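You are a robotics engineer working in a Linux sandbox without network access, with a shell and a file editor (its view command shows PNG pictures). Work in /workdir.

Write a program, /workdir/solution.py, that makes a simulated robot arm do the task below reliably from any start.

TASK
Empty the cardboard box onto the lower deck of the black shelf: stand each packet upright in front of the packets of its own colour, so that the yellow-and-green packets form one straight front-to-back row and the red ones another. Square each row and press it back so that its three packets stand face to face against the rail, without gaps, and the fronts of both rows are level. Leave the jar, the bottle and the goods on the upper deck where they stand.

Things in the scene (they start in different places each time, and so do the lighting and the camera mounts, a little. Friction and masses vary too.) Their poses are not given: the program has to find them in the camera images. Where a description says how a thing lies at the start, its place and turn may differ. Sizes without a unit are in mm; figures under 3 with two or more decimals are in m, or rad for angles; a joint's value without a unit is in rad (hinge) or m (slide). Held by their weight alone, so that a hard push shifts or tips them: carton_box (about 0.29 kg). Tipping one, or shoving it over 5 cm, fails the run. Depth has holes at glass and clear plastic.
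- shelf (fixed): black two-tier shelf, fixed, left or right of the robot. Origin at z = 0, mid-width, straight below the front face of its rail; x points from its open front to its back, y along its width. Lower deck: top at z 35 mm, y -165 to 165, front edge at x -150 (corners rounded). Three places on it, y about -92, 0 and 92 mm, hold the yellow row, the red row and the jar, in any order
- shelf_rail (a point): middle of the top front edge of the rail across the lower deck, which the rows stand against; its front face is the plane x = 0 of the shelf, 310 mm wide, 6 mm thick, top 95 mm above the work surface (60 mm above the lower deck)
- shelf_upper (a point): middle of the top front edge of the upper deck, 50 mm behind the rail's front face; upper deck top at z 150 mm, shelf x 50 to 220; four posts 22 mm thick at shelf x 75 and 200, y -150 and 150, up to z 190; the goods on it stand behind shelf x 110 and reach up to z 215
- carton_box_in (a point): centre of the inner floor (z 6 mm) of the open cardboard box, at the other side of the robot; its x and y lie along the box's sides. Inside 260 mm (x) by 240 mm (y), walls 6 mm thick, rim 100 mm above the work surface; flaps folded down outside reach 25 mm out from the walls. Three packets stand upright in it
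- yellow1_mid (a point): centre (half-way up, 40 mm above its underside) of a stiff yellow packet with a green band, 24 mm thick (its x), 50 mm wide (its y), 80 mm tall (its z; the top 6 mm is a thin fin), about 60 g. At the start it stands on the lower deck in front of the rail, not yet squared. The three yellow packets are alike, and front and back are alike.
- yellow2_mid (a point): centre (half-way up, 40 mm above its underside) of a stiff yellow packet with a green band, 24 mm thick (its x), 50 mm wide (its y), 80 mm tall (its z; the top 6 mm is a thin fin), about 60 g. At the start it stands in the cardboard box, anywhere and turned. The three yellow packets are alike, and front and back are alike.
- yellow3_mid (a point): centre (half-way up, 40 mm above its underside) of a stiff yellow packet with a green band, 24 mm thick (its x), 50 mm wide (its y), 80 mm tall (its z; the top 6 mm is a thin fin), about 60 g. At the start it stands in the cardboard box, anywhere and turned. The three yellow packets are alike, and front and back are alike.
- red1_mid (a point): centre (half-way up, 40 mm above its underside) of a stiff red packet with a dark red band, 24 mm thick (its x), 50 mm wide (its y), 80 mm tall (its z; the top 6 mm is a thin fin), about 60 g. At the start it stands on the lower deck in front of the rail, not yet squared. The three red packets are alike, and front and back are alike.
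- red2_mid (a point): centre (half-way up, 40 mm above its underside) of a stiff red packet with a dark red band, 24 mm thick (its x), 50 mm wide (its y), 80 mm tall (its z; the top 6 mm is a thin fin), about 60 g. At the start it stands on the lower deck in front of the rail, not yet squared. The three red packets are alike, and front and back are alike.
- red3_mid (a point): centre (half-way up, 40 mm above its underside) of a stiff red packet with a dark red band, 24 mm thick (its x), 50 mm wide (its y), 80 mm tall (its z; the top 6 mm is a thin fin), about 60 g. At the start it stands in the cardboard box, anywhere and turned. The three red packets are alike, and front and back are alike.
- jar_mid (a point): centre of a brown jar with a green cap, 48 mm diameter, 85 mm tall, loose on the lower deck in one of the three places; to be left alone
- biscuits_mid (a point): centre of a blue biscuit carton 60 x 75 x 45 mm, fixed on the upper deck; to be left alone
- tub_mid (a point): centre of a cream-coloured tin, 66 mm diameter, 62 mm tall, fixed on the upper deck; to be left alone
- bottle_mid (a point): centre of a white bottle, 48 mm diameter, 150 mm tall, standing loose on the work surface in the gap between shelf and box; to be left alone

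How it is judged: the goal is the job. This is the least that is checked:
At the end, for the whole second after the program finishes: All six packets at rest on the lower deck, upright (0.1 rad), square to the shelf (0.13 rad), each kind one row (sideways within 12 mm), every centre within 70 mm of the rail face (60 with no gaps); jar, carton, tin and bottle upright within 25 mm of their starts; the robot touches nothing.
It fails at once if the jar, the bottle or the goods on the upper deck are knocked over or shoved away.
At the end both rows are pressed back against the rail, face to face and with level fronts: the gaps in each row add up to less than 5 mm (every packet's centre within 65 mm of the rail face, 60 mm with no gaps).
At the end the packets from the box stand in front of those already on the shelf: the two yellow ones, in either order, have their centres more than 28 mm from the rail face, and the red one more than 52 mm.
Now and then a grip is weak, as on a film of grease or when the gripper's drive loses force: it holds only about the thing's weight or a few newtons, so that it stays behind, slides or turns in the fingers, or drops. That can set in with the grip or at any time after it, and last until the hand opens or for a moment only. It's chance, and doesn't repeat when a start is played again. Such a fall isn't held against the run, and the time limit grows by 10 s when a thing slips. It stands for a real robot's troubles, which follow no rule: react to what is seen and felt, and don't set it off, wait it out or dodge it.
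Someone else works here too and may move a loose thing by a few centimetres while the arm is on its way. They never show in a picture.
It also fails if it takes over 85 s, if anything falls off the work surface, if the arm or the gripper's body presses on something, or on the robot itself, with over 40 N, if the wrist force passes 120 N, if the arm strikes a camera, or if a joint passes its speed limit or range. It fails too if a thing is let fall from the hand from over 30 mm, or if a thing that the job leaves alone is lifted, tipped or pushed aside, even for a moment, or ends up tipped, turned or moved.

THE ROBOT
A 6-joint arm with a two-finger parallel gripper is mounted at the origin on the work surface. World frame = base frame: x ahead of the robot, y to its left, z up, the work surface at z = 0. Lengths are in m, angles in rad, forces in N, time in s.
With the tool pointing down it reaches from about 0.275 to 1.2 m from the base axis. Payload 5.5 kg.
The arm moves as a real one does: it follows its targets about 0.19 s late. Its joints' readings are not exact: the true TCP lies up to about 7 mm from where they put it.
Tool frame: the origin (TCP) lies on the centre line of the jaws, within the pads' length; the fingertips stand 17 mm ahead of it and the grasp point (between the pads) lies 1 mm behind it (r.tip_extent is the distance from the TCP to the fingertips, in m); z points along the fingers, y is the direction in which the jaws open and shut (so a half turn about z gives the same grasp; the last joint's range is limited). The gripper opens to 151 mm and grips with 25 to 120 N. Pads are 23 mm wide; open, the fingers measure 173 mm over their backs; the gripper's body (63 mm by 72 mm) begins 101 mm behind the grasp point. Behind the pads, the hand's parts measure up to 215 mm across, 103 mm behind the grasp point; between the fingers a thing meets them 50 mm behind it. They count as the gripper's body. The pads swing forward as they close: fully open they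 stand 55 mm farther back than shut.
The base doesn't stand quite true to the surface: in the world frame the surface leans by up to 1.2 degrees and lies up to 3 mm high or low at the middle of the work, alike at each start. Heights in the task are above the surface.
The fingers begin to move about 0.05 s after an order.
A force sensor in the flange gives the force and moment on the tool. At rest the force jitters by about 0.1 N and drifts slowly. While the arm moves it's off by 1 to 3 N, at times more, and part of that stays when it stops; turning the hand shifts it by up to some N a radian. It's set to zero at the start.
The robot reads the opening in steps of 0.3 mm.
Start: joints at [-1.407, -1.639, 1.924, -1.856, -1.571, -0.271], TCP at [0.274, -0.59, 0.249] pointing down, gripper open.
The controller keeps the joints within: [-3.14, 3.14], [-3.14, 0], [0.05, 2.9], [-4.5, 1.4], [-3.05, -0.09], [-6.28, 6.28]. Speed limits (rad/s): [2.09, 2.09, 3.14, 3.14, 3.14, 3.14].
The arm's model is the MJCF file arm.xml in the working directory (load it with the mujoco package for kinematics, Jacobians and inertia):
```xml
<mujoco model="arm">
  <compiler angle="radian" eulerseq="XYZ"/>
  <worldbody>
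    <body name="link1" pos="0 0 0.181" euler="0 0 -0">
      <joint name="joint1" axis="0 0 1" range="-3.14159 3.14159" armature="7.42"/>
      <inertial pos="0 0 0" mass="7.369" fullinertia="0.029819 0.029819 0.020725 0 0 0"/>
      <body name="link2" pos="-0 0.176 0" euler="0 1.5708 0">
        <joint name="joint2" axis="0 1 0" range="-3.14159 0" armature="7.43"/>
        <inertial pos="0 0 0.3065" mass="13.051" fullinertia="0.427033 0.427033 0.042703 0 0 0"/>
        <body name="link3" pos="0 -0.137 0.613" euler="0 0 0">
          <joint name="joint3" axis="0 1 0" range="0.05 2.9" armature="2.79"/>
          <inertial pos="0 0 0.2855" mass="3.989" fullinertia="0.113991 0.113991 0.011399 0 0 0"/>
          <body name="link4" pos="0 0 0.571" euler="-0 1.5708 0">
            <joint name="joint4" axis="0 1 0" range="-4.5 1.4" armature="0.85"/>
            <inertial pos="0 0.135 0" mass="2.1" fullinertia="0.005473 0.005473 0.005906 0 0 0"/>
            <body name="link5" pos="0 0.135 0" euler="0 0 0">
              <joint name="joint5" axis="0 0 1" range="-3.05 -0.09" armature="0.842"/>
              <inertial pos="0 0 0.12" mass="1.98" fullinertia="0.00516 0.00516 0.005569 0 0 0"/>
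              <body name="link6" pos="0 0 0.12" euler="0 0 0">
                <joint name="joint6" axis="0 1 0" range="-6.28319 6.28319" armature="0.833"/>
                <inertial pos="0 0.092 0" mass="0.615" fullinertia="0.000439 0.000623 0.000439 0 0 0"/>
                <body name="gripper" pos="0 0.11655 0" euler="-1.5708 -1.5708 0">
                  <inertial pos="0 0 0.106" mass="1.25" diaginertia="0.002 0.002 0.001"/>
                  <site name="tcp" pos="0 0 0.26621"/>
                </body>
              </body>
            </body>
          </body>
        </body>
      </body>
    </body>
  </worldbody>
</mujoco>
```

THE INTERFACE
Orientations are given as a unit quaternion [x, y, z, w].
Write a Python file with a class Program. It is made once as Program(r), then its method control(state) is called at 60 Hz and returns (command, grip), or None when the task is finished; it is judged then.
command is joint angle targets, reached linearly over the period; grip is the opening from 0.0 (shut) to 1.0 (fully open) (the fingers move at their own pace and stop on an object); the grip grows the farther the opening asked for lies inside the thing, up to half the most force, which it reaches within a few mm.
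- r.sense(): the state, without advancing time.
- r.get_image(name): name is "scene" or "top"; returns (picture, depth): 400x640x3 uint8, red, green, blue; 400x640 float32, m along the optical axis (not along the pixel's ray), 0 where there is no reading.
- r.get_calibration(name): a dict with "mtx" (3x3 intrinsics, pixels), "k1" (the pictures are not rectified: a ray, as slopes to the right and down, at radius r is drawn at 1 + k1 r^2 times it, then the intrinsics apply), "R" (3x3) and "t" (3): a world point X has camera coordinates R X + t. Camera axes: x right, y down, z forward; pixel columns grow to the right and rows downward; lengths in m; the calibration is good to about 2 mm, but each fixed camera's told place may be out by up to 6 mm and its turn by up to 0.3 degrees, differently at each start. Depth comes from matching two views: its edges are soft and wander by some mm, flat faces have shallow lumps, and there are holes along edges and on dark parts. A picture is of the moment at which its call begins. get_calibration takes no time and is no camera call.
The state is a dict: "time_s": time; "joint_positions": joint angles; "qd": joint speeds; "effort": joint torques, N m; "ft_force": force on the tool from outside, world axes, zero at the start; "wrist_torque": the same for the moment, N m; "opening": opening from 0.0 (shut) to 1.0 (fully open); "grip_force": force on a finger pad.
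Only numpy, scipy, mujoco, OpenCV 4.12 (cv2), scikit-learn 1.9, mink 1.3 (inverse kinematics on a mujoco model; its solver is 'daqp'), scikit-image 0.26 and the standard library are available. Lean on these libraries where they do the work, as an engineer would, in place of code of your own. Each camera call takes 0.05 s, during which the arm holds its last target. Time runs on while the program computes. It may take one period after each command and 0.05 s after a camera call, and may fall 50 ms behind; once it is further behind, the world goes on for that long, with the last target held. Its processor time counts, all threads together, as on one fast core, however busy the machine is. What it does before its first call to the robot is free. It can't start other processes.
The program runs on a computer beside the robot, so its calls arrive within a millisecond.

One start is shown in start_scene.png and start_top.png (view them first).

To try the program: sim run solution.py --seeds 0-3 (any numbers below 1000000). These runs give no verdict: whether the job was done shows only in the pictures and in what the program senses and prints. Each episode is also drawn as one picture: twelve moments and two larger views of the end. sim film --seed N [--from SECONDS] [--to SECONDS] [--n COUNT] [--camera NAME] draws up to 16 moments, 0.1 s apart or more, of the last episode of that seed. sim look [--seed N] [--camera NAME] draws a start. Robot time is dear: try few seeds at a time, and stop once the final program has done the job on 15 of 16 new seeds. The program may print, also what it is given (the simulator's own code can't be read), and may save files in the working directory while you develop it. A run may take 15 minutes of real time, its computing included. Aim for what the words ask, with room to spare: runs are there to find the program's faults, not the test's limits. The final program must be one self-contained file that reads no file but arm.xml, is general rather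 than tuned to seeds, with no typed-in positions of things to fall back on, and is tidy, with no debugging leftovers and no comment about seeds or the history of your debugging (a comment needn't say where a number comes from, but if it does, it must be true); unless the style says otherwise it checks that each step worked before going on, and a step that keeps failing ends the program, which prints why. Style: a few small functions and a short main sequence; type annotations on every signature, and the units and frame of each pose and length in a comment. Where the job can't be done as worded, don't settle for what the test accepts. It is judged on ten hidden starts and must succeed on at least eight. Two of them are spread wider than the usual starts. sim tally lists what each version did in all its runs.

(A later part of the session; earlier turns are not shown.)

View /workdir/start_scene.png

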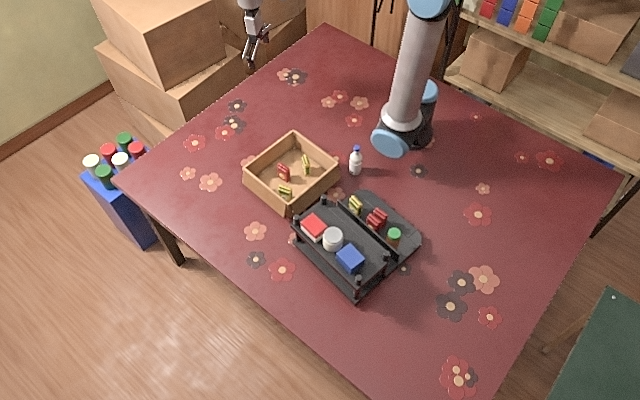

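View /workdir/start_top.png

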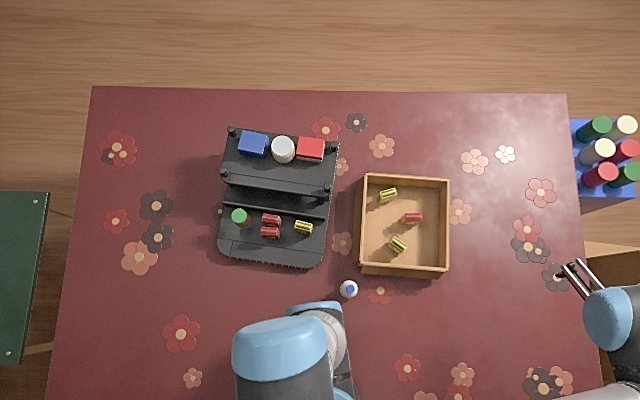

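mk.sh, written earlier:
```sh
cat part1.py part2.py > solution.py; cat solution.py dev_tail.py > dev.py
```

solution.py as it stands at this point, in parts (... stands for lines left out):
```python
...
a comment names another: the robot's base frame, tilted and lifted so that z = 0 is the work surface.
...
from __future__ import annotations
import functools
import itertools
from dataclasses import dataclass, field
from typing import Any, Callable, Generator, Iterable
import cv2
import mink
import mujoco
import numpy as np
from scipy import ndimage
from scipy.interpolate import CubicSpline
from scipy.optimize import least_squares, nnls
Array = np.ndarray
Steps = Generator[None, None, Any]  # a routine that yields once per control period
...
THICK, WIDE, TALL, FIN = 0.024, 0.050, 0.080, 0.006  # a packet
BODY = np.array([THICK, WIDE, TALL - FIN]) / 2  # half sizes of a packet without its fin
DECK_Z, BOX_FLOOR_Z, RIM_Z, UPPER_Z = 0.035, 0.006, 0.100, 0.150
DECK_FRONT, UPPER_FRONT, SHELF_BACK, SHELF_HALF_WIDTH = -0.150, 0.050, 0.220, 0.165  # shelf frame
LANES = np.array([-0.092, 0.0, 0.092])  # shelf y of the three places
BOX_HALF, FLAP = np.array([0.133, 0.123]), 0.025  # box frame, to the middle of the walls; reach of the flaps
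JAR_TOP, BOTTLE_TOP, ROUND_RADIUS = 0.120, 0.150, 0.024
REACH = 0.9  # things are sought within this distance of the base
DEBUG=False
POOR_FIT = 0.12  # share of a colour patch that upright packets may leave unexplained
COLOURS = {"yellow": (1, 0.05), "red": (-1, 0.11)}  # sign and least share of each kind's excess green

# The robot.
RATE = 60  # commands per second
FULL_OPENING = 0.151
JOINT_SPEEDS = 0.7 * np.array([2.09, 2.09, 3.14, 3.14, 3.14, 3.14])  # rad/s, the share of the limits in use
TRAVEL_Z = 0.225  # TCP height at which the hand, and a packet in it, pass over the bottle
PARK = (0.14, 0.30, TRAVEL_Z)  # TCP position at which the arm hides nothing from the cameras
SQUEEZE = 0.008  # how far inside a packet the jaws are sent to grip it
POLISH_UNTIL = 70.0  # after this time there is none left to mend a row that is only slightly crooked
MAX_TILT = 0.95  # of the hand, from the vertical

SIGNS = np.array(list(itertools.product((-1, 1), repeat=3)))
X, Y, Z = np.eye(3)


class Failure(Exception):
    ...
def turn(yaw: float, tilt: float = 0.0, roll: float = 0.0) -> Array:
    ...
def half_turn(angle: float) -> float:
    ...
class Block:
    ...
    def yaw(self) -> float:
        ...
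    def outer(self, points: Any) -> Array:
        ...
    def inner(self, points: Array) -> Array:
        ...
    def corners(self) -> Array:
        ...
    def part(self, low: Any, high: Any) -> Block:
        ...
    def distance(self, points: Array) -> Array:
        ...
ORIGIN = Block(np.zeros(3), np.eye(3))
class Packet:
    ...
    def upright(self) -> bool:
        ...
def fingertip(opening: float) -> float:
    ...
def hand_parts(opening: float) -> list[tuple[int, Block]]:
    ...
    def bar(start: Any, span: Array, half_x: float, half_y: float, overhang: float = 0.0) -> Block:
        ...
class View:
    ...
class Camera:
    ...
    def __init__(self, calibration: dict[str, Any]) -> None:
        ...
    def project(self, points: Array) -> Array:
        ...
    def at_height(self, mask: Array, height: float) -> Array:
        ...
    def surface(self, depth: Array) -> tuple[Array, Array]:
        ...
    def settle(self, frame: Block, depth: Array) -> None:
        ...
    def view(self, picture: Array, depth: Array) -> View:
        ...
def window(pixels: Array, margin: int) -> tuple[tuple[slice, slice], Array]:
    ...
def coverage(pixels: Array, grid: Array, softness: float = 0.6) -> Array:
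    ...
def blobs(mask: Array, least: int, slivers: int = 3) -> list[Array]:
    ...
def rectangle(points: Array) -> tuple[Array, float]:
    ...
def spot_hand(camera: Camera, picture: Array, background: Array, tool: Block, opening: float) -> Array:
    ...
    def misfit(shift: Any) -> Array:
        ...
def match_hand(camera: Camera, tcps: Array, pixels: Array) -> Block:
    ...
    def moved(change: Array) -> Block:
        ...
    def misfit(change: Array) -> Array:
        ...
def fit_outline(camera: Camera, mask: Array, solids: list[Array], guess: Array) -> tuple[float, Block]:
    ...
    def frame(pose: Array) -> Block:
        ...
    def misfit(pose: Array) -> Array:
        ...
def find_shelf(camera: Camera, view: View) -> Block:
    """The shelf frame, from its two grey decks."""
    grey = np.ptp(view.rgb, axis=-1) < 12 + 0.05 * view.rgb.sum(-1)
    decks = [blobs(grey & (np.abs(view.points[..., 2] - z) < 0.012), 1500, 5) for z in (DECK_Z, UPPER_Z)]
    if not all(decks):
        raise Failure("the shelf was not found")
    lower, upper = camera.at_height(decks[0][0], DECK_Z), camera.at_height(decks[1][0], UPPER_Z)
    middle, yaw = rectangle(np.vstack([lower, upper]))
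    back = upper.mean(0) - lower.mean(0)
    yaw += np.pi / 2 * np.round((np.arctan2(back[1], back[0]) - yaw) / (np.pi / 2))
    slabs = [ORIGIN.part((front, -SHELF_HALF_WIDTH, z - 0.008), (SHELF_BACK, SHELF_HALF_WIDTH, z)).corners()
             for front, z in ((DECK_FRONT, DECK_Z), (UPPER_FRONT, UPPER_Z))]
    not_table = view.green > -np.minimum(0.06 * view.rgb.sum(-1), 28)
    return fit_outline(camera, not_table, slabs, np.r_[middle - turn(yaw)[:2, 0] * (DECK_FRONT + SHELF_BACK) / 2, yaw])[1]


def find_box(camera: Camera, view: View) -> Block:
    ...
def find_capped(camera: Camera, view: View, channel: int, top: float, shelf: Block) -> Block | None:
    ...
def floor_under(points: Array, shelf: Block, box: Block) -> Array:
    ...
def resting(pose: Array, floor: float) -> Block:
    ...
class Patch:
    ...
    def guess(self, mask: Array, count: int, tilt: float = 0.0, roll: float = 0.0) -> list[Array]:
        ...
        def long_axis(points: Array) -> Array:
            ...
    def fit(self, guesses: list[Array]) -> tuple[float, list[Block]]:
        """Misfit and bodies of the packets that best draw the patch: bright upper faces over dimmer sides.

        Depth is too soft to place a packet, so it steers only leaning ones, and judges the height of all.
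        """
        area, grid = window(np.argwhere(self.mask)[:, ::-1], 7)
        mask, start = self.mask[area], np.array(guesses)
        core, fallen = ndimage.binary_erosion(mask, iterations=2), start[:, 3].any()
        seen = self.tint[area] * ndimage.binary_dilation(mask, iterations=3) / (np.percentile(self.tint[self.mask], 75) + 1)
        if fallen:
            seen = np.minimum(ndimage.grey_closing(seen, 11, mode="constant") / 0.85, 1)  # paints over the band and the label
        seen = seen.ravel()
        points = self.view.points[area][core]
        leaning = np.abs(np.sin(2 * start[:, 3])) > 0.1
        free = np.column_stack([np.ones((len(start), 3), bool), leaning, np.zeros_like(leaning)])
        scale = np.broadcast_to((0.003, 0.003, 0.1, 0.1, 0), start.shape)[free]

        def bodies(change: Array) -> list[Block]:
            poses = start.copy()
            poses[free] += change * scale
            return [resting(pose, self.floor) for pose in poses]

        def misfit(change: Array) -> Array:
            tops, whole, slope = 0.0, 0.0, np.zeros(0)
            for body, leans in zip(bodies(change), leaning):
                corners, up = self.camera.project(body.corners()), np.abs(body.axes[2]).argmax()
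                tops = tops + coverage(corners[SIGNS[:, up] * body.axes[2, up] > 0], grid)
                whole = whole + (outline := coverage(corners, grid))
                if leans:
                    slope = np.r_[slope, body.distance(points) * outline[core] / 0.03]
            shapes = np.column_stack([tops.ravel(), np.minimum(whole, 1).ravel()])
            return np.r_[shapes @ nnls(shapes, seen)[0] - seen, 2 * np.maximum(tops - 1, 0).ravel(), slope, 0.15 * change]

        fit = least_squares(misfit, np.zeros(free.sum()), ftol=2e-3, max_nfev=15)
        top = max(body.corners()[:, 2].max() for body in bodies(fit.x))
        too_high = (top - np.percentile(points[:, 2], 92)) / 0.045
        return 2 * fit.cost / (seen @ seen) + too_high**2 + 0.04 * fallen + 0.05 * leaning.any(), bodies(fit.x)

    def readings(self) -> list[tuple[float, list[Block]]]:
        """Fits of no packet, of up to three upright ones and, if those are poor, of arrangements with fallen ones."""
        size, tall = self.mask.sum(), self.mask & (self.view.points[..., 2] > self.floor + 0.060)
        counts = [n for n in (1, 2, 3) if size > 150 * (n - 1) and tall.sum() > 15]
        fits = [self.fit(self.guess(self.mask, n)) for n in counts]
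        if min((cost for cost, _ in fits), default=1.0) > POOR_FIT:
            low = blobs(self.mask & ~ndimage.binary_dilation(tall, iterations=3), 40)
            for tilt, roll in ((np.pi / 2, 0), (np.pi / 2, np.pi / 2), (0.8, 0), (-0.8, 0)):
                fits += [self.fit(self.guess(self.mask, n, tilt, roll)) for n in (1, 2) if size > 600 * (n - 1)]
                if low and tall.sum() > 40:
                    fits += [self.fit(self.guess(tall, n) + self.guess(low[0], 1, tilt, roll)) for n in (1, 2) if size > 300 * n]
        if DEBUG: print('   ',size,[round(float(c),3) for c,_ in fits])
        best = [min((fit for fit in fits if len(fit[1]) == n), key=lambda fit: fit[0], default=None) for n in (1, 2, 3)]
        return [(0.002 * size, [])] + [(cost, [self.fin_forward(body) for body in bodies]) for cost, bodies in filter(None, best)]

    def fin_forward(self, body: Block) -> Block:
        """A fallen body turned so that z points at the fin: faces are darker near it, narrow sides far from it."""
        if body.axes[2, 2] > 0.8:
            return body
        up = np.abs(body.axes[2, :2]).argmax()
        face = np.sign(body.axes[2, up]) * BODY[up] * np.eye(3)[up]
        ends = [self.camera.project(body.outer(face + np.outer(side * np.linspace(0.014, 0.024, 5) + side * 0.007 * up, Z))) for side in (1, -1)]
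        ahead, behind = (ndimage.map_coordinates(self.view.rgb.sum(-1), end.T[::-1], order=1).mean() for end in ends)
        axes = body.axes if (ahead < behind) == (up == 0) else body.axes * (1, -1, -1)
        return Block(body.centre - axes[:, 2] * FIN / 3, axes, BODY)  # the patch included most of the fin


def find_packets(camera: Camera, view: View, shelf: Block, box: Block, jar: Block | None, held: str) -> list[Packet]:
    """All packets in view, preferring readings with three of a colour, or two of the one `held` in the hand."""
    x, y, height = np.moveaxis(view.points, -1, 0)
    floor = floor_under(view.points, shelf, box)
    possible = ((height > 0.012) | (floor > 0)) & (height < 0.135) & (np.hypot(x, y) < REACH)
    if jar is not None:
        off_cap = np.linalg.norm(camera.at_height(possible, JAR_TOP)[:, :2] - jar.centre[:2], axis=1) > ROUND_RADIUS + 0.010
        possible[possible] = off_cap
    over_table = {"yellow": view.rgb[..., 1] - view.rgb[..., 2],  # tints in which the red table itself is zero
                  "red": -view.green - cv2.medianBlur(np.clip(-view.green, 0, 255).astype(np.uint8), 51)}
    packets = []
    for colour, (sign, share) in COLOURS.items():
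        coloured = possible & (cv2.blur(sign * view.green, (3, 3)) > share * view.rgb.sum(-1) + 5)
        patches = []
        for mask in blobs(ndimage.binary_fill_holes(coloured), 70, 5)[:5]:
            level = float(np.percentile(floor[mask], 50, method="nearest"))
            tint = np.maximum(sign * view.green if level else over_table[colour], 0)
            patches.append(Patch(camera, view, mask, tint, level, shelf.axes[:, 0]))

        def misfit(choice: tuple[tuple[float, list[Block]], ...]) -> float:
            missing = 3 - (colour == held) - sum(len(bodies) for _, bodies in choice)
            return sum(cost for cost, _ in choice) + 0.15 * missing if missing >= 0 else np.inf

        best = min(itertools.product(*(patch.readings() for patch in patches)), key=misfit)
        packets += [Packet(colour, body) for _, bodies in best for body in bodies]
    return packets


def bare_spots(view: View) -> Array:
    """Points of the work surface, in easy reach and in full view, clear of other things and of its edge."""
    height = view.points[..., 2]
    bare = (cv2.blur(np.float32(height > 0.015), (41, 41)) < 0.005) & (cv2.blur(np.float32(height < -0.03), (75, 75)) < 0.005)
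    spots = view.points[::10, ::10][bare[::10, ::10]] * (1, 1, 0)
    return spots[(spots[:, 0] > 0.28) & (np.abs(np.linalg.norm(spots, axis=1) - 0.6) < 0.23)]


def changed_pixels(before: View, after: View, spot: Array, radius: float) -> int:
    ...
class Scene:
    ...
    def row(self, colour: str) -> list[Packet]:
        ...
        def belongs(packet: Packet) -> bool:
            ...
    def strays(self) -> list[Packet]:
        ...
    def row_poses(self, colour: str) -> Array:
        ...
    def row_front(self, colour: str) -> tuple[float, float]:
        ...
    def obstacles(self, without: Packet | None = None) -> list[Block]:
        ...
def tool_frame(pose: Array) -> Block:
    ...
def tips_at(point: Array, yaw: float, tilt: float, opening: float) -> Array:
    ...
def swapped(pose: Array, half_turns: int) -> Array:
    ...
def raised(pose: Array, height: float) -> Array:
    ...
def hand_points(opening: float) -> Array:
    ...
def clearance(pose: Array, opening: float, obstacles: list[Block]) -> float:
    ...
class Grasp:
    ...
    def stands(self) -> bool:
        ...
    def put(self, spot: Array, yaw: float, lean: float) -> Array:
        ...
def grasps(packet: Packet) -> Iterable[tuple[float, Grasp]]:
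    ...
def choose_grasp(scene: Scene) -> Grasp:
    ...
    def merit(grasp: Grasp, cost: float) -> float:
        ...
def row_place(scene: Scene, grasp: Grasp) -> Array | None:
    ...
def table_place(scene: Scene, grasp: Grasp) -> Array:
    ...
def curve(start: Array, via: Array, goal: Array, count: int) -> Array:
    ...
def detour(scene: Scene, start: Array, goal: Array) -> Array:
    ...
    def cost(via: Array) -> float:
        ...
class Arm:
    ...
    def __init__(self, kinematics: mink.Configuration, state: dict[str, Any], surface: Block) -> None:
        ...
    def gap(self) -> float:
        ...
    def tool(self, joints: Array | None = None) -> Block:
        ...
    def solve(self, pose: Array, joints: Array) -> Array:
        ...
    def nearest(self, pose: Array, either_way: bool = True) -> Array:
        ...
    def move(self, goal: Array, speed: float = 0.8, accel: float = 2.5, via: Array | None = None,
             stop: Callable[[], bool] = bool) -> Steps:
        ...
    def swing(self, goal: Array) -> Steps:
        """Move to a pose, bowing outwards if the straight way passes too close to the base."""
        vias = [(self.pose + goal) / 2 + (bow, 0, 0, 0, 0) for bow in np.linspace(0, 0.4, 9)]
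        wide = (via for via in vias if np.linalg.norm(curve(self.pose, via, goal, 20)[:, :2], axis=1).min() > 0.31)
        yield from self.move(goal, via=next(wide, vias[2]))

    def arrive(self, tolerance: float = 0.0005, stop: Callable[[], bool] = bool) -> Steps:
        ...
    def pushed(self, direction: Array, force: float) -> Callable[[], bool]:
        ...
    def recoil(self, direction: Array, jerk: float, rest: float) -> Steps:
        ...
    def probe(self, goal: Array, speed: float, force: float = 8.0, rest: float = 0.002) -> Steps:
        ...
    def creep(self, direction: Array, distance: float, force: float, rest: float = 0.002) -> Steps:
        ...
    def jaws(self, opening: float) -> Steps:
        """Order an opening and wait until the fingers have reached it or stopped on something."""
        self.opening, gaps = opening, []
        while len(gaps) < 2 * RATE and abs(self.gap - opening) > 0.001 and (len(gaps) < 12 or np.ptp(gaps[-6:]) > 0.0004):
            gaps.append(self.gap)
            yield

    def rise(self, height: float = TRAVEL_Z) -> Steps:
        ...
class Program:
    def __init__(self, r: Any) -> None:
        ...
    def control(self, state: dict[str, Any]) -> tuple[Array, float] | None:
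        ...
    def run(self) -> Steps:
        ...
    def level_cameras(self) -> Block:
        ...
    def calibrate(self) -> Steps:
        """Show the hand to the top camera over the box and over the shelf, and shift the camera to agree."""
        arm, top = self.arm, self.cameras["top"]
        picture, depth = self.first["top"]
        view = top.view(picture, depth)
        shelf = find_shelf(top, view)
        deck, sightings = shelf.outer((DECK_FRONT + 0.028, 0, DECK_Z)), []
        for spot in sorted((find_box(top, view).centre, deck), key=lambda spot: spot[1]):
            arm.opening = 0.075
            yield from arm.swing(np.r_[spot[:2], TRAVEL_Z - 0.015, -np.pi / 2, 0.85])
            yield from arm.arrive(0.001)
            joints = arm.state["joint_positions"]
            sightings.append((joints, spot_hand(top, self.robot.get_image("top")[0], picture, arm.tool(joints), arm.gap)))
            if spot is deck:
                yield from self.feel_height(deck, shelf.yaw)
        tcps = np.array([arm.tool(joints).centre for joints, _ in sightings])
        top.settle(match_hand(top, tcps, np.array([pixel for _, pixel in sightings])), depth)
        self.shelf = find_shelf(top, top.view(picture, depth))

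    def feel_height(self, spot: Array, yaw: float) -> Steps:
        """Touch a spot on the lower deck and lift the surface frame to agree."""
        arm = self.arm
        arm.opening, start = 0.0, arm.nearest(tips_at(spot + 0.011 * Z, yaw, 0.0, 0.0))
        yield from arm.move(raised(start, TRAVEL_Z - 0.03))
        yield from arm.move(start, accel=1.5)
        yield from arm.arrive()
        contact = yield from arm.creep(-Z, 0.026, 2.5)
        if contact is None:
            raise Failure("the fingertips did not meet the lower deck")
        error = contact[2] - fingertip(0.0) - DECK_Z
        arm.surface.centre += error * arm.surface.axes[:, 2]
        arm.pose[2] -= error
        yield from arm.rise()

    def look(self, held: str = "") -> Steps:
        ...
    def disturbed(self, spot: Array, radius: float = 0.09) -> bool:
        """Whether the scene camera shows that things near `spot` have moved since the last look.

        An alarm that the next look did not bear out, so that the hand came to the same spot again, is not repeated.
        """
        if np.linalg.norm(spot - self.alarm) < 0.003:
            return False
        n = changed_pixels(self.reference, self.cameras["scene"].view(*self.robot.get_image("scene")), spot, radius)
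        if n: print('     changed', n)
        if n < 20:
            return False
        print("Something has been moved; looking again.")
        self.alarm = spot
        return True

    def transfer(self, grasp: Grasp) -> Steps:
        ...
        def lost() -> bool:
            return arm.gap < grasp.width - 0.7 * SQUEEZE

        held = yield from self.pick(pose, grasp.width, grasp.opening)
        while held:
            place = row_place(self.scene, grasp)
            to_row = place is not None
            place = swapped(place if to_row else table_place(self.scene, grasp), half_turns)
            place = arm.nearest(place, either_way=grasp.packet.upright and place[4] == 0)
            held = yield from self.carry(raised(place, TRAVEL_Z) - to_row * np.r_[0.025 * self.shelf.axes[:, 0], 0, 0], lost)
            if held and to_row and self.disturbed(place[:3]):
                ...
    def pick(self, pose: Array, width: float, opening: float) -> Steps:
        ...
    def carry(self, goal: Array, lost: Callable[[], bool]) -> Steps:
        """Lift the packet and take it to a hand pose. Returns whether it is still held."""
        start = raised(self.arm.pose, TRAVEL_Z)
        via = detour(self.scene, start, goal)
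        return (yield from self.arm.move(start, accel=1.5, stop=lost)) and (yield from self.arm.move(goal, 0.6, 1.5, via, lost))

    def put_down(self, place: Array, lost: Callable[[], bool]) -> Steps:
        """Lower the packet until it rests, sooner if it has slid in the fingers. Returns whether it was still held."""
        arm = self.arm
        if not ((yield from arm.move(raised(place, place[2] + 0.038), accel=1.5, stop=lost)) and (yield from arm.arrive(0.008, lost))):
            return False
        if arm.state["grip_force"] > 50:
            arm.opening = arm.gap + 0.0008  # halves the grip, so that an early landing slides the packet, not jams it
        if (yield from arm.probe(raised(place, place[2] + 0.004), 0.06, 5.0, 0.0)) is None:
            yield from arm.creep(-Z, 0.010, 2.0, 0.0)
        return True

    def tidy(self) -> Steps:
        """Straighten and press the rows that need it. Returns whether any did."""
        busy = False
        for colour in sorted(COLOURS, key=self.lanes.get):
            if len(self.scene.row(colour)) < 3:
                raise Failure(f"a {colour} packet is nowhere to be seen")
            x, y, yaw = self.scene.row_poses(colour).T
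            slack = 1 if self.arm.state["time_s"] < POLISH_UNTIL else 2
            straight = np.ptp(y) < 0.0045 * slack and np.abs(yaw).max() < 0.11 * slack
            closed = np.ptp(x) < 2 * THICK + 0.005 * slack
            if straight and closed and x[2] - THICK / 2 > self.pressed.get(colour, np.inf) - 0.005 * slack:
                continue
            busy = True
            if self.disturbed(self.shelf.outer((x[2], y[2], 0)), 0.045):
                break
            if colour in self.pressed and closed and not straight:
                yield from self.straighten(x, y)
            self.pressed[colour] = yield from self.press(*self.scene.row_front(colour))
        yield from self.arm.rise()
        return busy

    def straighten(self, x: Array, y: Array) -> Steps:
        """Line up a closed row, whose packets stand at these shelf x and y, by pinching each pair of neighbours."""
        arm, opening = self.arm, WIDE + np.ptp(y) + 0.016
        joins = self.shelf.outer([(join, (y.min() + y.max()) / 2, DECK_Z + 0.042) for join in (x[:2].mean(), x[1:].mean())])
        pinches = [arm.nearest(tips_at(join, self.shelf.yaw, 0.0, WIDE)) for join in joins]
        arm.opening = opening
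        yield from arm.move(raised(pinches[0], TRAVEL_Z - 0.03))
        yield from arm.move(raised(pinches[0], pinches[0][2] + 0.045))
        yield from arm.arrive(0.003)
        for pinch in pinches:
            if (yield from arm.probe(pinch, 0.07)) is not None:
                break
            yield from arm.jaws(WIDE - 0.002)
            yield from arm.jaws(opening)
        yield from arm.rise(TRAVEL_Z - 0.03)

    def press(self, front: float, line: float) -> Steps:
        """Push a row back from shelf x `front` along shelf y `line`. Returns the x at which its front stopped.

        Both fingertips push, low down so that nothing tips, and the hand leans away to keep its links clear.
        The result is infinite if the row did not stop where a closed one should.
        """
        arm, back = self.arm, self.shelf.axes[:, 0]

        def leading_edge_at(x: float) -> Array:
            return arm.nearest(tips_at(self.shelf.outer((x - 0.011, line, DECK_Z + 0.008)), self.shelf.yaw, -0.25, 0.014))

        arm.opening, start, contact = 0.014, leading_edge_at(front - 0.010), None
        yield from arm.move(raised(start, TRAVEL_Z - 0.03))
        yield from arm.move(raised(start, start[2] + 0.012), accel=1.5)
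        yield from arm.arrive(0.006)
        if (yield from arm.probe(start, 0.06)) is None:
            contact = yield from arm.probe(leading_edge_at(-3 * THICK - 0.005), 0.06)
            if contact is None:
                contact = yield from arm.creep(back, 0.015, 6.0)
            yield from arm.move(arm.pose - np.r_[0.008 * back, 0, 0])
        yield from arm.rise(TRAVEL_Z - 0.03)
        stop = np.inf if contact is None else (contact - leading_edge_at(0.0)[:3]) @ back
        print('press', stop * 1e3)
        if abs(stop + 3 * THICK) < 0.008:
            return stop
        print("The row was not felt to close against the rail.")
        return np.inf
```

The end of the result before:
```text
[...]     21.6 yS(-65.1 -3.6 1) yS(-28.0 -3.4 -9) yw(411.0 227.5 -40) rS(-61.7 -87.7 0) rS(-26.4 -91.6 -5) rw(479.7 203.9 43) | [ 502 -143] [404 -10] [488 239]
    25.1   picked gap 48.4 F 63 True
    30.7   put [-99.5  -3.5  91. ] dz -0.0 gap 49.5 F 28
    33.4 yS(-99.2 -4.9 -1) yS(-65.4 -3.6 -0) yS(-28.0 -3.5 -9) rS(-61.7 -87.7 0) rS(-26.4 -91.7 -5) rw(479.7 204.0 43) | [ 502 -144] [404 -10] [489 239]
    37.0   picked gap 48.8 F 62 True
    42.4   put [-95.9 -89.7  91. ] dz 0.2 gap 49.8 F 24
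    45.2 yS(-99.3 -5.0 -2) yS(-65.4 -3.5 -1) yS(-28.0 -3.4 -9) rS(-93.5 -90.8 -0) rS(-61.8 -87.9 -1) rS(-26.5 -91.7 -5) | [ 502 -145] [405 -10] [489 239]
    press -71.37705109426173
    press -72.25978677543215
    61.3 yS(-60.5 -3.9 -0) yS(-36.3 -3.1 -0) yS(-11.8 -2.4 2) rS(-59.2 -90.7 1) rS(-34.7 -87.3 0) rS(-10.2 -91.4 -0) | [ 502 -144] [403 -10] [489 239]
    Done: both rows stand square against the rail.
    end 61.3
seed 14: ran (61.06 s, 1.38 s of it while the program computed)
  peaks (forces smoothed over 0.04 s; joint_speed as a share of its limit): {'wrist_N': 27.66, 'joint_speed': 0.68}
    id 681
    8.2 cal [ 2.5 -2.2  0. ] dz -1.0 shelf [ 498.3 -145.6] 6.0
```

```bash
cd /workdir && cp part1.py part1.bak && cp part2.py part2.bak && python - <<'E'
def sub(f, pairs):
    s=open(f).read()
    for a,b in pairs:
        assert s.count(a)==1,(f,a,s.count(a))
        s=s.replace(a,b)
    open(f,'w').write(s)
sub('part1.py',[
("DEBUG=False\n",""),
("        if DEBUG: print('   ',size,[round(float(c),3) for c,_ in fits])\n",""),
("PARK = (","EMPTY_Z = 0.195  # the same for the hand alone\nPARK = ("),
("POLISH_UNTIL = 70.0","POLISH_UNTIL = 68.0"),
("""    return fit_outline(camera, not_table, slabs, np.r_[middle - turn(yaw)[:2, 0] * (DECK_FRONT + SHELF_BACK) / 2, yaw])[1]
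""","""    origin = middle - turn(yaw)[:2, 0] * (DECK_FRONT + SHELF_BACK) / 2
    return fit_outline(camera, not_table, slabs, np.r_[origin, yaw])[1]
"""),
("""        seen = self.tint[area] * ndimage.binary_dilation(mask, iterations=3) / (np.percentile(self.tint[self.mask], 75) + 1)
        if fallen:
            seen = np.minimum(ndimage.grey_closing(seen, 11, mode="constant") / 0.85, 1)  # paints over the band and the label
""","""        full_tint = np.percentile(self.tint[self.mask], 75) + 1
        seen = self.tint[area] * ndimage.binary_dilation(mask, iterations=3) / full_tint
        if fallen:  # paint over the band and the label
            seen = np.minimum(ndimage.grey_closing(seen, 11, mode="constant") / 0.85, 1)
"""),
("""            return np.r_[shapes @ nnls(shapes, seen)[0] - seen, 2 * np.maximum(tops - 1, 0).ravel(), slope, 0.15 * change]
""","""            overlap = np.maximum(tops - 1, 0).ravel()
            return np.r_[shapes @ nnls(shapes, seen)[0] - seen, 2 * overlap, slope, 0.15 * change]
"""),
("""                    fits += [self.fit(self.guess(tall, n) + self.guess(low[0], 1, tilt, roll)) for n in (1, 2) if size > 300 * n]
""","""                    lying = self.guess(low[0], 1, tilt, roll)
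                    fits += [self.fit(self.guess(tall, n) + lying) for n in (1, 2) if size > 300 * n]
"""),
("""        return [(0.002 * size, [])] + [(cost, [self.fin_forward(body) for body in bodies]) for cost, bodies in filter(None, best)]
""","""        found = [(cost, [self.fin_forward(body) for body in bodies]) for cost, bodies in filter(None, best)]
        return [(0.002 * size, []), *found]
"""),
("""        ends = [self.camera.project(body.outer(face + np.outer(side * np.linspace(0.014, 0.024, 5) + side * 0.007 * up, Z))) for side in (1, -1)]
        ahead, behind = (ndimage.map_coordinates(self.view.rgb.sum(-1), end.T[::-1], order=1).mean() for end in ends)
""","""        along = np.outer(np.linspace(0.014, 0.024, 5) + 0.007 * up, Z)
        ends = [self.camera.project(body.outer(face + side * along)) for side in (1, -1)]
        ahead, behind = (ndimage.map_coordinates(self.view.rgb.sum(-1), end.T[::-1], order=1).mean() for end in ends)
"""),
("""        off_cap = np.linalg.norm(camera.at_height(possible, JAR_TOP)[:, :2] - jar.centre[:2], axis=1) > ROUND_RADIUS + 0.010
        possible[possible] = off_cap
""","""        from_cap = np.linalg.norm(camera.at_height(possible, JAR_TOP)[:, :2] - jar.centre[:2], axis=1)
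        possible[possible] = from_cap > ROUND_RADIUS + 0.010
"""),
])
s=open('part2.py').read()
i=s.index("    def tidy(self)")
s=s[:i]+'''    def tidy(self) -> Steps:
        """Straighten and press the rows that need it. Returns whether any did."""
        arm, busy = self.arm, False
        for colour in sorted(COLOURS, key=self.lanes.get):
            if len(self.scene.row(colour)) < 3:
                raise Failure(f"a {colour} packet is nowhere to be seen")
            x, y, yaw = self.scene.row_poses(colour).T
            front, line = self.scene.row_front(colour)
            slack = 1 if arm.state["time_s"] < POLISH_UNTIL else 2
            straight = np.ptp(y) < 0.0045 * slack and np.abs(yaw).max() < 0.11 * slack
            closed = colour in self.pressed and np.ptp(x) < 2 * THICK + 0.008 and x[2] > -2.5 * THICK - 0.010
            if straight and closed and self.pressed[colour] > max(self.pressed.values()) - 0.004 * slack:
                continue
            busy, arm.opening = True, PUSHING_GAP
            yield from arm.swing(raised(self.pusher_at(front - 0.010, line), EMPTY_Z))
            if self.disturbed(self.shelf.outer((x[2], y[2], 0)), 0.045):
                break
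            if closed and not straight:
                yield from self.straighten(x, y)
            yield from self.press(colour, front, line)
        yield from arm.rise()
        return busy

    def straighten(self, x: Array, y: Array) -> Steps:
        """Line up a closed row, whose packets stand at these shelf x and y, by pinching each pair of neighbours."""
        arm, above, opening = self.arm, self.arm.pose, WIDE + np.ptp(y) + 0.016
        joins = self.shelf.outer([(join, (y.min() + y.max()) / 2, DECK_Z + 0.042) for join in (x[1:] + x[:-1]) / 2])
        pinches = [arm.nearest(tips_at(join, self.shelf.yaw, 0.0, WIDE)) for join in joins]
        arm.opening = opening
        yield from arm.move(raised(pinches[0], EMPTY_Z))
        yield from arm.move(raised(pinches[0], pinches[0][2] + 0.045))
        yield from arm.arrive(0.003)
        for pinch in pinches:
            if (yield from arm.probe(pinch, 0.07)) is not None:
                break
            yield from arm.jaws(WIDE - 0.002)
            yield from arm.jaws(opening)
        yield from arm.rise(EMPTY_Z)
        arm.opening = PUSHING_GAP
        yield from arm.move(above)

    def pusher_at(self, x: float, y: float) -> Array:
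        """The hand pose for pushing a row, with the leading edge of the fingertips at this shelf x and y.

        Both fingertips push, low down so that nothing tips, and the hand leans away to keep its links clear.
        """
        tips = self.shelf.outer((x - 0.011, y, DECK_Z + 0.008))
        return self.arm.nearest(tips_at(tips, self.shelf.yaw, -0.25, PUSHING_GAP))

    def press(self, colour: str, front: float, line: float) -> Steps:
        """Come down and push a row back, from shelf x `front` along shelf y `line`, and note where it stops."""
        arm, back = self.arm, self.shelf.axes[:, 0]
        start, contact = self.pusher_at(front - 0.010, line), None
        yield from arm.move(raised(start, start[2] + 0.012), accel=1.5)
        yield from arm.arrive(0.006)
        if (yield from arm.probe(start, 0.06)) is None:
            contact = yield from arm.probe(self.pusher_at(-3 * THICK - 0.005, line), 0.06)
            if contact is None:
                contact = yield from arm.creep(back, 0.015, 6.0)
            yield from arm.move(arm.pose - np.r_[0.008 * back, 0, 0])
        yield from arm.rise(EMPTY_Z)
        stop = np.inf if contact is None else (contact - self.pusher_at(0.0, line)[:3]) @ back
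        if abs(stop + 3 * THICK) < 0.008:
            self.pressed[colour] = stop
        else:
            self.pressed.pop(colour, None)
            print(f"The {colour} row was not felt to close against the rail.")
'''
open('part2.py','w').write(s)
sub('part1.py',[("POLISH_UNTIL = ","PUSHING_GAP = 0.014  # between the fingers while they push a row\nPOLISH_UNTIL = ")])
sub('part2.py',[
("""    bare = (cv2.blur(np.float32(height > 0.015), (41, 41)) < 0.005) & (cv2.blur(np.float32(height < -0.03), (75, 75)) < 0.005)
""","""    near_thing, near_edge = cv2.blur(np.float32(height > 0.015), (41, 41)), cv2.blur(np.float32(height < -0.03), (75, 75))
    bare = np.maximum(near_thing, near_edge) < 0.005
""".replace("    near_thing, near_edge = cv2.blur(np.float32(height > 0.015), (41, 41)), cv2.blur(np.float32(height < -0.03), (75, 75))\n","    near_thing = cv2.blur(np.float32(height > 0.015), (41, 41))\n    near_edge = cv2.blur(np.float32(height < -0.03), (75, 75))\n")),
("""        wide = (via for via in vias if np.linalg.norm(curve(self.pose, via, goal, 20)[:, :2], axis=1).min() > 0.31)
        yield from self.move(goal, via=next(wide, vias[2]))
""","""        least = min(0.31, np.linalg.norm(self.pose[:2]) - 0.002, np.linalg.norm(goal[:2]) - 0.002)
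        wide = (via for via in vias if np.linalg.norm(curve(self.pose, via, goal, 20)[:, :2], axis=1).min() > least)
        yield from self.move(goal, via=next(wide, vias[-1]))
"""),
("""        while len(gaps) < 2 * RATE and abs(self.gap - opening) > 0.001 and (len(gaps) < 12 or np.ptp(gaps[-6:]) > 0.0004):
            gaps.append(self.gap)
""","""        for _ in range(2 * RATE):
            if abs(self.gap - opening) <= 0.001 or (len(gaps) >= 12 and np.ptp(gaps[-6:]) <= 0.0004):
                return
            gaps.append(self.gap)
"""),
("raised(start, TRAVEL_Z - 0.03))\n        yield from arm.move(start, accel","raised(start, EMPTY_Z))\n        yield from arm.move(start, accel"),
("""        n = changed_pixels(self.reference, self.cameras["scene"].view(*self.robot.get_image("scene")), spot, radius)
        if n: print('     changed', n)
        if n < 20:
""","""        view = self.cameras["scene"].view(*self.robot.get_image("scene"))
        if changed_pixels(self.reference, view, spot, radius) < 20:
"""),
("""            sightings.append((joints, spot_hand(top, self.robot.get_image("top")[0], picture, arm.tool(joints), arm.gap)))
""","""            with_hand, _ = self.robot.get_image("top")
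            sightings.append((joints, spot_hand(top, with_hand, picture, arm.tool(joints), arm.gap)))
"""),
("""            held = yield from self.carry(raised(place, TRAVEL_Z) - to_row * np.r_[0.025 * self.shelf.axes[:, 0], 0, 0], lost)
""","""            short_of_row = np.r_[0.025 * to_row * self.shelf.axes[:, 0], 0, 0]
            held = yield from self.carry(raised(place, TRAVEL_Z) - short_of_row, lost)
"""),
("""        return (yield from self.arm.move(start, accel=1.5, stop=lost)) and (yield from self.arm.move(goal, 0.6, 1.5, via, lost))
""","""        lifted = yield from self.arm.move(start, accel=1.5, stop=lost)
        return lifted and (yield from self.arm.move(goal, 0.6, 1.5, via, lost))
"""),
("""        if not ((yield from arm.move(raised(place, place[2] + 0.038), accel=1.5, stop=lost)) and (yield from arm.arrive(0.008, lost))):
            return False
""","""        lowered = yield from arm.move(raised(place, place[2] + 0.038), accel=1.5, stop=lost)
        if not (lowered and (yield from arm.arrive(0.008, lost))):
            return False
"""),
])
E
cat >> dev_tail.py <<'E'
_cp=changed_pixels
def changed_pixels(*a):
    n=_cp(*a)
    if n: print('     changed',n)
    return n
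_press=Program.press
def _p(s,c,*a):
    yield from _press(s,c,*a); print(s.T(),'  press',c,round(s.pressed.get(c,9)*1e3,1))
Program.press=_p
E
sh mk.sh; awk 'length>120{print FILENAME": "FNR": "length}' solution.py; python -m pyflakes solution.py 2>&1 | head
sim run dev.py --seeds 9,12 > o.txt; cut -c1-175 o.txt | grep -v 'plan\|drawn\|printed'
```

```text
solution.py: 723: 124
solution.py: 760: 121
seed 9: ran (69.53 s, 1.73 s of it while the program computed)
  peaks (forces smoothed over 0.04 s; joint_speed as a share of its limit): {'wrist_N': 20.5, 'joint_speed': 0.68}
    id 230
    7.8 cal [-7.2 -0.2  0.9] dz -0.4 shelf [ 469.6 -354.4] 4.5
    9.8 yS(-23.0 5.7 -10) yw(503.2 213.4 -19) yw(381.1 224.0 26) rS(-59.8 -87.1 1) rS(-26.8 -91.3 -6) rw(429.8 159.4 85) | [ 433 -262] [403 -64] [443 198]
    13.8   picked gap 48.4 F 63 True
    19.7   put [-61.3   5.7  91. ] dz 1.5 gap 49.5 F 27
    22.5 yS(-61.6 6.8 -2) yS(-23.2 5.7 -11) yw(381.0 224.0 27) rS(-59.7 -87.4 2) rS(-26.8 -91.0 -5) rw(429.9 159.5 84) | [ 433 -261] [403 -64] [444 198]
    26.0   picked gap 48.4 F 63 True
    The packet slipped out of the fingers; looking for it.
    27.8 yS(-61.6 6.7 -2) yS(-23.3 5.7 -11) yw(381.1 221.6 26) rS(-59.7 -87.2 1) rS(-26.8 -91.0 -6) rw(429.8 159.6 85) | [ 434 -261] [403 -64] [444 198]
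    31.2   picked gap 48.4 F 63 True
    36.6   put [-96.6   6.2  91. ] dz 1.7 gap 49.5 F 27
    39.5 yS(-95.1 6.8 -1) yS(-62.0 6.8 -3) yS(-23.2 5.5 -11) rS(-59.6 -87.1 1) rS(-26.7 -91.2 -6) rw(429.8 159.5 84) | [ 434 -262] [403 -64] [444 197]
    43.7   picked gap 48.4 F 62 True
    49.6   put [-94.1 -89.1  91. ] dz 2.0 gap 49.5 F 27
    52.7 yS(-95.2 7.4 -0) yS(-61.8 7.3 -2) yS(-23.3 5.6 -11) rS(-92.4 -88.5 -2) rS(-60.0 -87.2 -0) rS(-26.7 -91.3 -6) | [ 434 -261] [403 -64] [444 198]
    60.2   press red -70.0
    65.2   press yellow -70.6
    67.9 yS(-59.2 7.4 -1) yS(-35.3 7.4 -1) yS(-11.4 5.7 -0) rS(-57.8 -87.7 -3) rS(-33.3 -87.5 -2) rS(-9.4 -90.7 -2) | [ 433 -262] [402 -64] [444 198]
    Done: both rows stand square against the rail.
    end 67.9
seed 12: ran (60.2 s, 1.63 s of it while the program computed)
  peaks (forces smoothed over 0.04 s; joint_speed as a share of its limit): {'wrist_N': 26.08, 'joint_speed': 0.68}
    id 568
    7.7 cal [-0.4 -0.9  2.9] dz -1.6 shelf [ 602.9 -158.4] -4.9
    9.2 yS(-22.5 -98.0 -7) yw(624.8 284.2 5) yw(469.7 297.6 -52) rS(-62.1 0.4 -2) rS(-30.4 -2.2 -1) rw(551.9 347.6 81) | [588 -67] [565  92] [548 318]
    13.0   picked gap 48.8 F 62 True
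    18.0   put [-59.5 -98.   91. ] dz 0.6 gap 49.8 F 31
    20.7 yS(-59.4 -96.8 6) yS(-22.1 -98.1 -8) yw(469.7 297.6 -52) rS(-62.0 0.3 -2) rS(-30.3 -2.4 -0) rw(551.8 347.5 81) | [586 -69] [567  93] [548 318]
    25.3   picked gap 48.4 F 63 True
    30.2   put [-96.1 -97.5  91. ] dz 0.5 gap 49.5 F 29
    32.9 yS(-97.1 -97.5 5) yS(-58.8 -97.3 2) yS(-22.3 -98.2 -9) rS(-61.9 0.1 -3) rS(-30.3 -2.5 -1) rw(551.9 347.4 81) | [586 -68] [563  92] [548 318]
    36.9   picked gap 48.8 F 62 True
    41.6   put [-97.1  -1.2  91. ] dz 0.3 gap 49.8 F 26
    44.1 yS(-97.1 -98.0 4) yS(-58.9 -97.6 2) yS(-22.3 -98.1 -8) rS(-96.9 -0.2 1) rS(-62.1 0.2 -3) rS(-30.4 -2.4 -1) | [588 -68] [563  93] [548 318]
    51.2   press yellow -69.8
    56.4   press red -70.3
    58.6 yS(-64.1 -95.8 1) yS(-38.3 -97.5 0) yS(-11.4 -96.8 0) rS(-60.6 0.4 2) rS(-35.4 0.3 3) rS(-11.0 -2.6 1) | [587 -67] [564  94] [549 318]
    Done: both rows stand square against the rail.
    end 58.6
2 run
```

```bash
cd /workdir && python - <<'E'
s=open('part2.py').read()
a="""            closed = colour in self.pressed and np.ptp(x) < 2 * THICK + 0.008 and x[2] > -2.5 * THICK - 0.010
"""
b="""            looks_closed = np.ptp(x) < 2 * THICK + 0.008 * slack and x[2] > -2.5 * THICK - 0.010 * slack
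            closed = looks_closed and colour in self.pressed
"""
assert a in s
open('part2.py','w').write(s.replace(a,b))
E
sh mk.sh; awk 'length>120{print FNR": "$0}' solution.py
cat > mover_tail.py <<'E'

_Dev=Program
class Program(_Dev):
    n=0
    def shift(s,p,d):
        arm=s.arm; b=p.body
        pose=arm.nearest(tips_at(b.outer(.01*Z),b.yaw,0,WIDE))
        arm.opening=.07; yield from arm.swing(raised(pose,TRAVEL_Z)); yield from arm.move(pose,accel=1.5); yield from arm.arrive(.002)
        yield from arm.jaws(.046); yield from arm.move(pose+np.r_[d[:2],.001,0,0]); yield from arm.arrive(.002); yield from arm.jaws(.065); yield from arm.rise()
        print(s.T(),'  SHIFTED',p.colour,d*1e3)
    def look(s,*a):
        yield from super().look(*a); s.n+=1; sc=s.scene
        if s.n==1 and int(s.id)==329:
            p=choose_grasp(sc).packet
            ds=[.022*turn(a)[:,0] for a in np.arange(8)*np.pi/4]
            d=max(ds,key=lambda d:clearance(tips_at(p.body.centre+d+.01*Z,p.body.yaw,0,WIDE),.07,sc.obstacles(p)))
            yield from s.shift(p,d)
        if s.n==1 and int(s.id)!=329:
            p=sc.row(choose_grasp(sc).packet.colour)[-1]
            yield from s.shift(p,-.022*sc.shelf.axes[:,0])
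E
cat dev.py mover_tail.py > mov.py; sim run mov.py --seeds 16-17 > o.txt; cut -c1-175 o.txt | grep -v 'plan\|drawn\|printed'
```

```text
723:         path = CubicSpline(knots, list(itertools.accumulate(poses[1:], lambda q, p: self.solve(p, q), initial=self.joints)))
760:         """Cut a contact short by ordering the hand `jerk` back, then rest it `rest` back. Returns the TCP at contact."""
seed 16: ran (68.72 s, 1.65 s of it while the program computed)
  peaks (forces smoothed over 0.04 s; joint_speed as a share of its limit): {'wrist_N': 25.87, 'joint_speed': 0.68}
    id 872
    7.9 cal [3.5 8.2 0.7] dz -1.8 shelf [ 491.  -273.2] -2.9
    9.7 yS(-36.6 88.6 -5) yw(410.9 294.9 54) yw(570.8 213.0 40) rS(-59.1 -98.1 -2) rS(-23.1 -97.2 -1) rw(530.5 322.0 -85) | [ 466 -268] [364 -10] [493 245]
    14.7   SHIFTED yellow [-22.    1.1  -0. ]
    18.3   picked gap 49.8 F 62 True
         changed 56
    Something has been moved; looking again.
    22.4 yS(-58.4 88.4 -6) yw(570.8 213.4 42) rS(-59.1 -98.1 -2) rS(-23.1 -97.1 -1) rw(530.5 322.0 -85) | [ 465 -268] [364 -10] [494 246]
    27.3   put [-95.   88.4  91. ] dz 0.0 gap 50.9 F 29
    29.8 yS(-94.4 87.1 6) yS(-58.6 88.3 -7) yw(570.8 213.3 42) rS(-59.1 -98.0 -2) rS(-23.1 -97.2 -1) rw(530.4 322.0 -85) | [ 465 -269] [365 -11] [494 246]
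    33.4   picked gap 48.8 F 63 True
    37.7   put [-130.8   87.7   91. ] dz 4.8 gap 49.1 F 35
    40.2 yS(-131.9 86.5 0) yS(-94.9 86.9 4) yS(-58.6 88.2 -8) rS(-59.1 -98.2 -3) rS(-23.1 -97.2 -1) rw(530.4 321.9 -85) | [ 466 -269] [365 -11] [494 246]
    43.8   picked gap 48.8 F 63 True
    49.1   put [-94.2 -97.7  91. ] dz -0.3 gap 49.8 F 17
    52.1 yS(-131.9 86.6 0) yS(-94.9 86.9 4) yS(-58.6 88.3 -8) rS(-93.0 -98.0 -1) rS(-59.4 -98.1 -3) rS(-23.1 -97.2 -2) | [ 466 -269] [365 -10] [494 246]
    59.1   press red -70.9
    64.8   press yellow -73.7
    67.1 yS(-63.2 87.0 -1) yS(-39.0 88.0 -0) yS(-14.4 89.3 2) rS(-59.3 -97.5 -2) rS(-35.2 -98.0 -1) rS(-11.0 -97.2 -1) | [ 465 -269] [364 -11] [494 245]
    Done: both rows stand square against the rail.
    end 67.1
seed 17: ran (65.1 s, 1.92 s of it while the program computed)
  peaks (forces smoothed over 0.04 s; joint_speed as a share of its limit): {'wrist_N': 28.1, 'joint_speed': 0.67}
    id 329
    7.4 cal [ 7.2 -3.8  2.3] dz -1.0 shelf [567.7 254. ] -3.8
    8.3 yS(-30.1 -3.6 -1) yw(631.7 -307.7 27) yw(558.4 -279.7 -34) rS(-64.3 91.3 -3) rS(-28.1 94.1 3) rw(492.9 -360.9 -48) | [539 165] [410   3] [ 563 -289]
    13.3   SHIFTED yellow [ 0. 22.  0.]
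         changed 28
    Something has been moved; looking again.
    13.5   picked gap 73.9 F 0 False
    15.7 yS(-30.1 -3.6 -1) yw(631.6 -286.5 28) yw(558.4 -279.6 -34) rS(-64.3 91.3 -3) rS(-28.1 94.1 3) rw(492.9 -361.0 -49) | [541 165] [409   3] [ 563 -289]
    20.5   picked gap 48.8 F 63 True
    25.4   put [-64.5  -3.6  91. ] dz -0.5 gap 49.8 F 28
    27.1 yS(-61.8 -5.6 6) yS(-30.6 -3.1 1) yw(558.2 -279.8 -34) rS(-64.3 91.3 -3) rS(-28.1 94.1 3) rw(492.9 -360.9 -49) | [540 164] [410   3] [ 562 -289]
    31.9   picked gap 48.4 F 63 True
    37.4   put [-98.4  -4.4  91. ] dz -0.3 gap 49.5 F 29
    39.0 yS(-96.8 -6.1 -1) yS(-63.1 -5.5 5) yS(-30.6 -2.7 1) rS(-64.3 91.4 -2) rS(-28.1 94.2 4) rw(493.1 -361.2 -48) | [540 164] [410   3] [ 562 -289]
    43.9   picked gap 48.8 F 63 True
    50.1   put [-99.3  92.8  91. ] dz -0.2 gap 49.5 F 31
    51.7 yS(-96.9 -6.2 -1) yS(-63.4 -5.6 5) yS(-30.5 -2.9 1) rS(-98.5 92.3 2) rS(-64.9 91.9 -2) rS(-28.1 94.7 4) | [540 164] [408   1] [ 562 -289]
    57.3   press yellow -71.9
    62.2   press red -72.4
    63.4 yS(-57.8 -6.6 0) yS(-33.9 -6.5 0) yS(-10.0 -3.2 0) rS(-58.0 91.5 2) rS(-33.9 91.4 2) rS(-10.0 93.6 2) | [540 165] [409   2] [ 562 -289]
    Done: both rows stand square against the rail.
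    end 63.4
2 run
```

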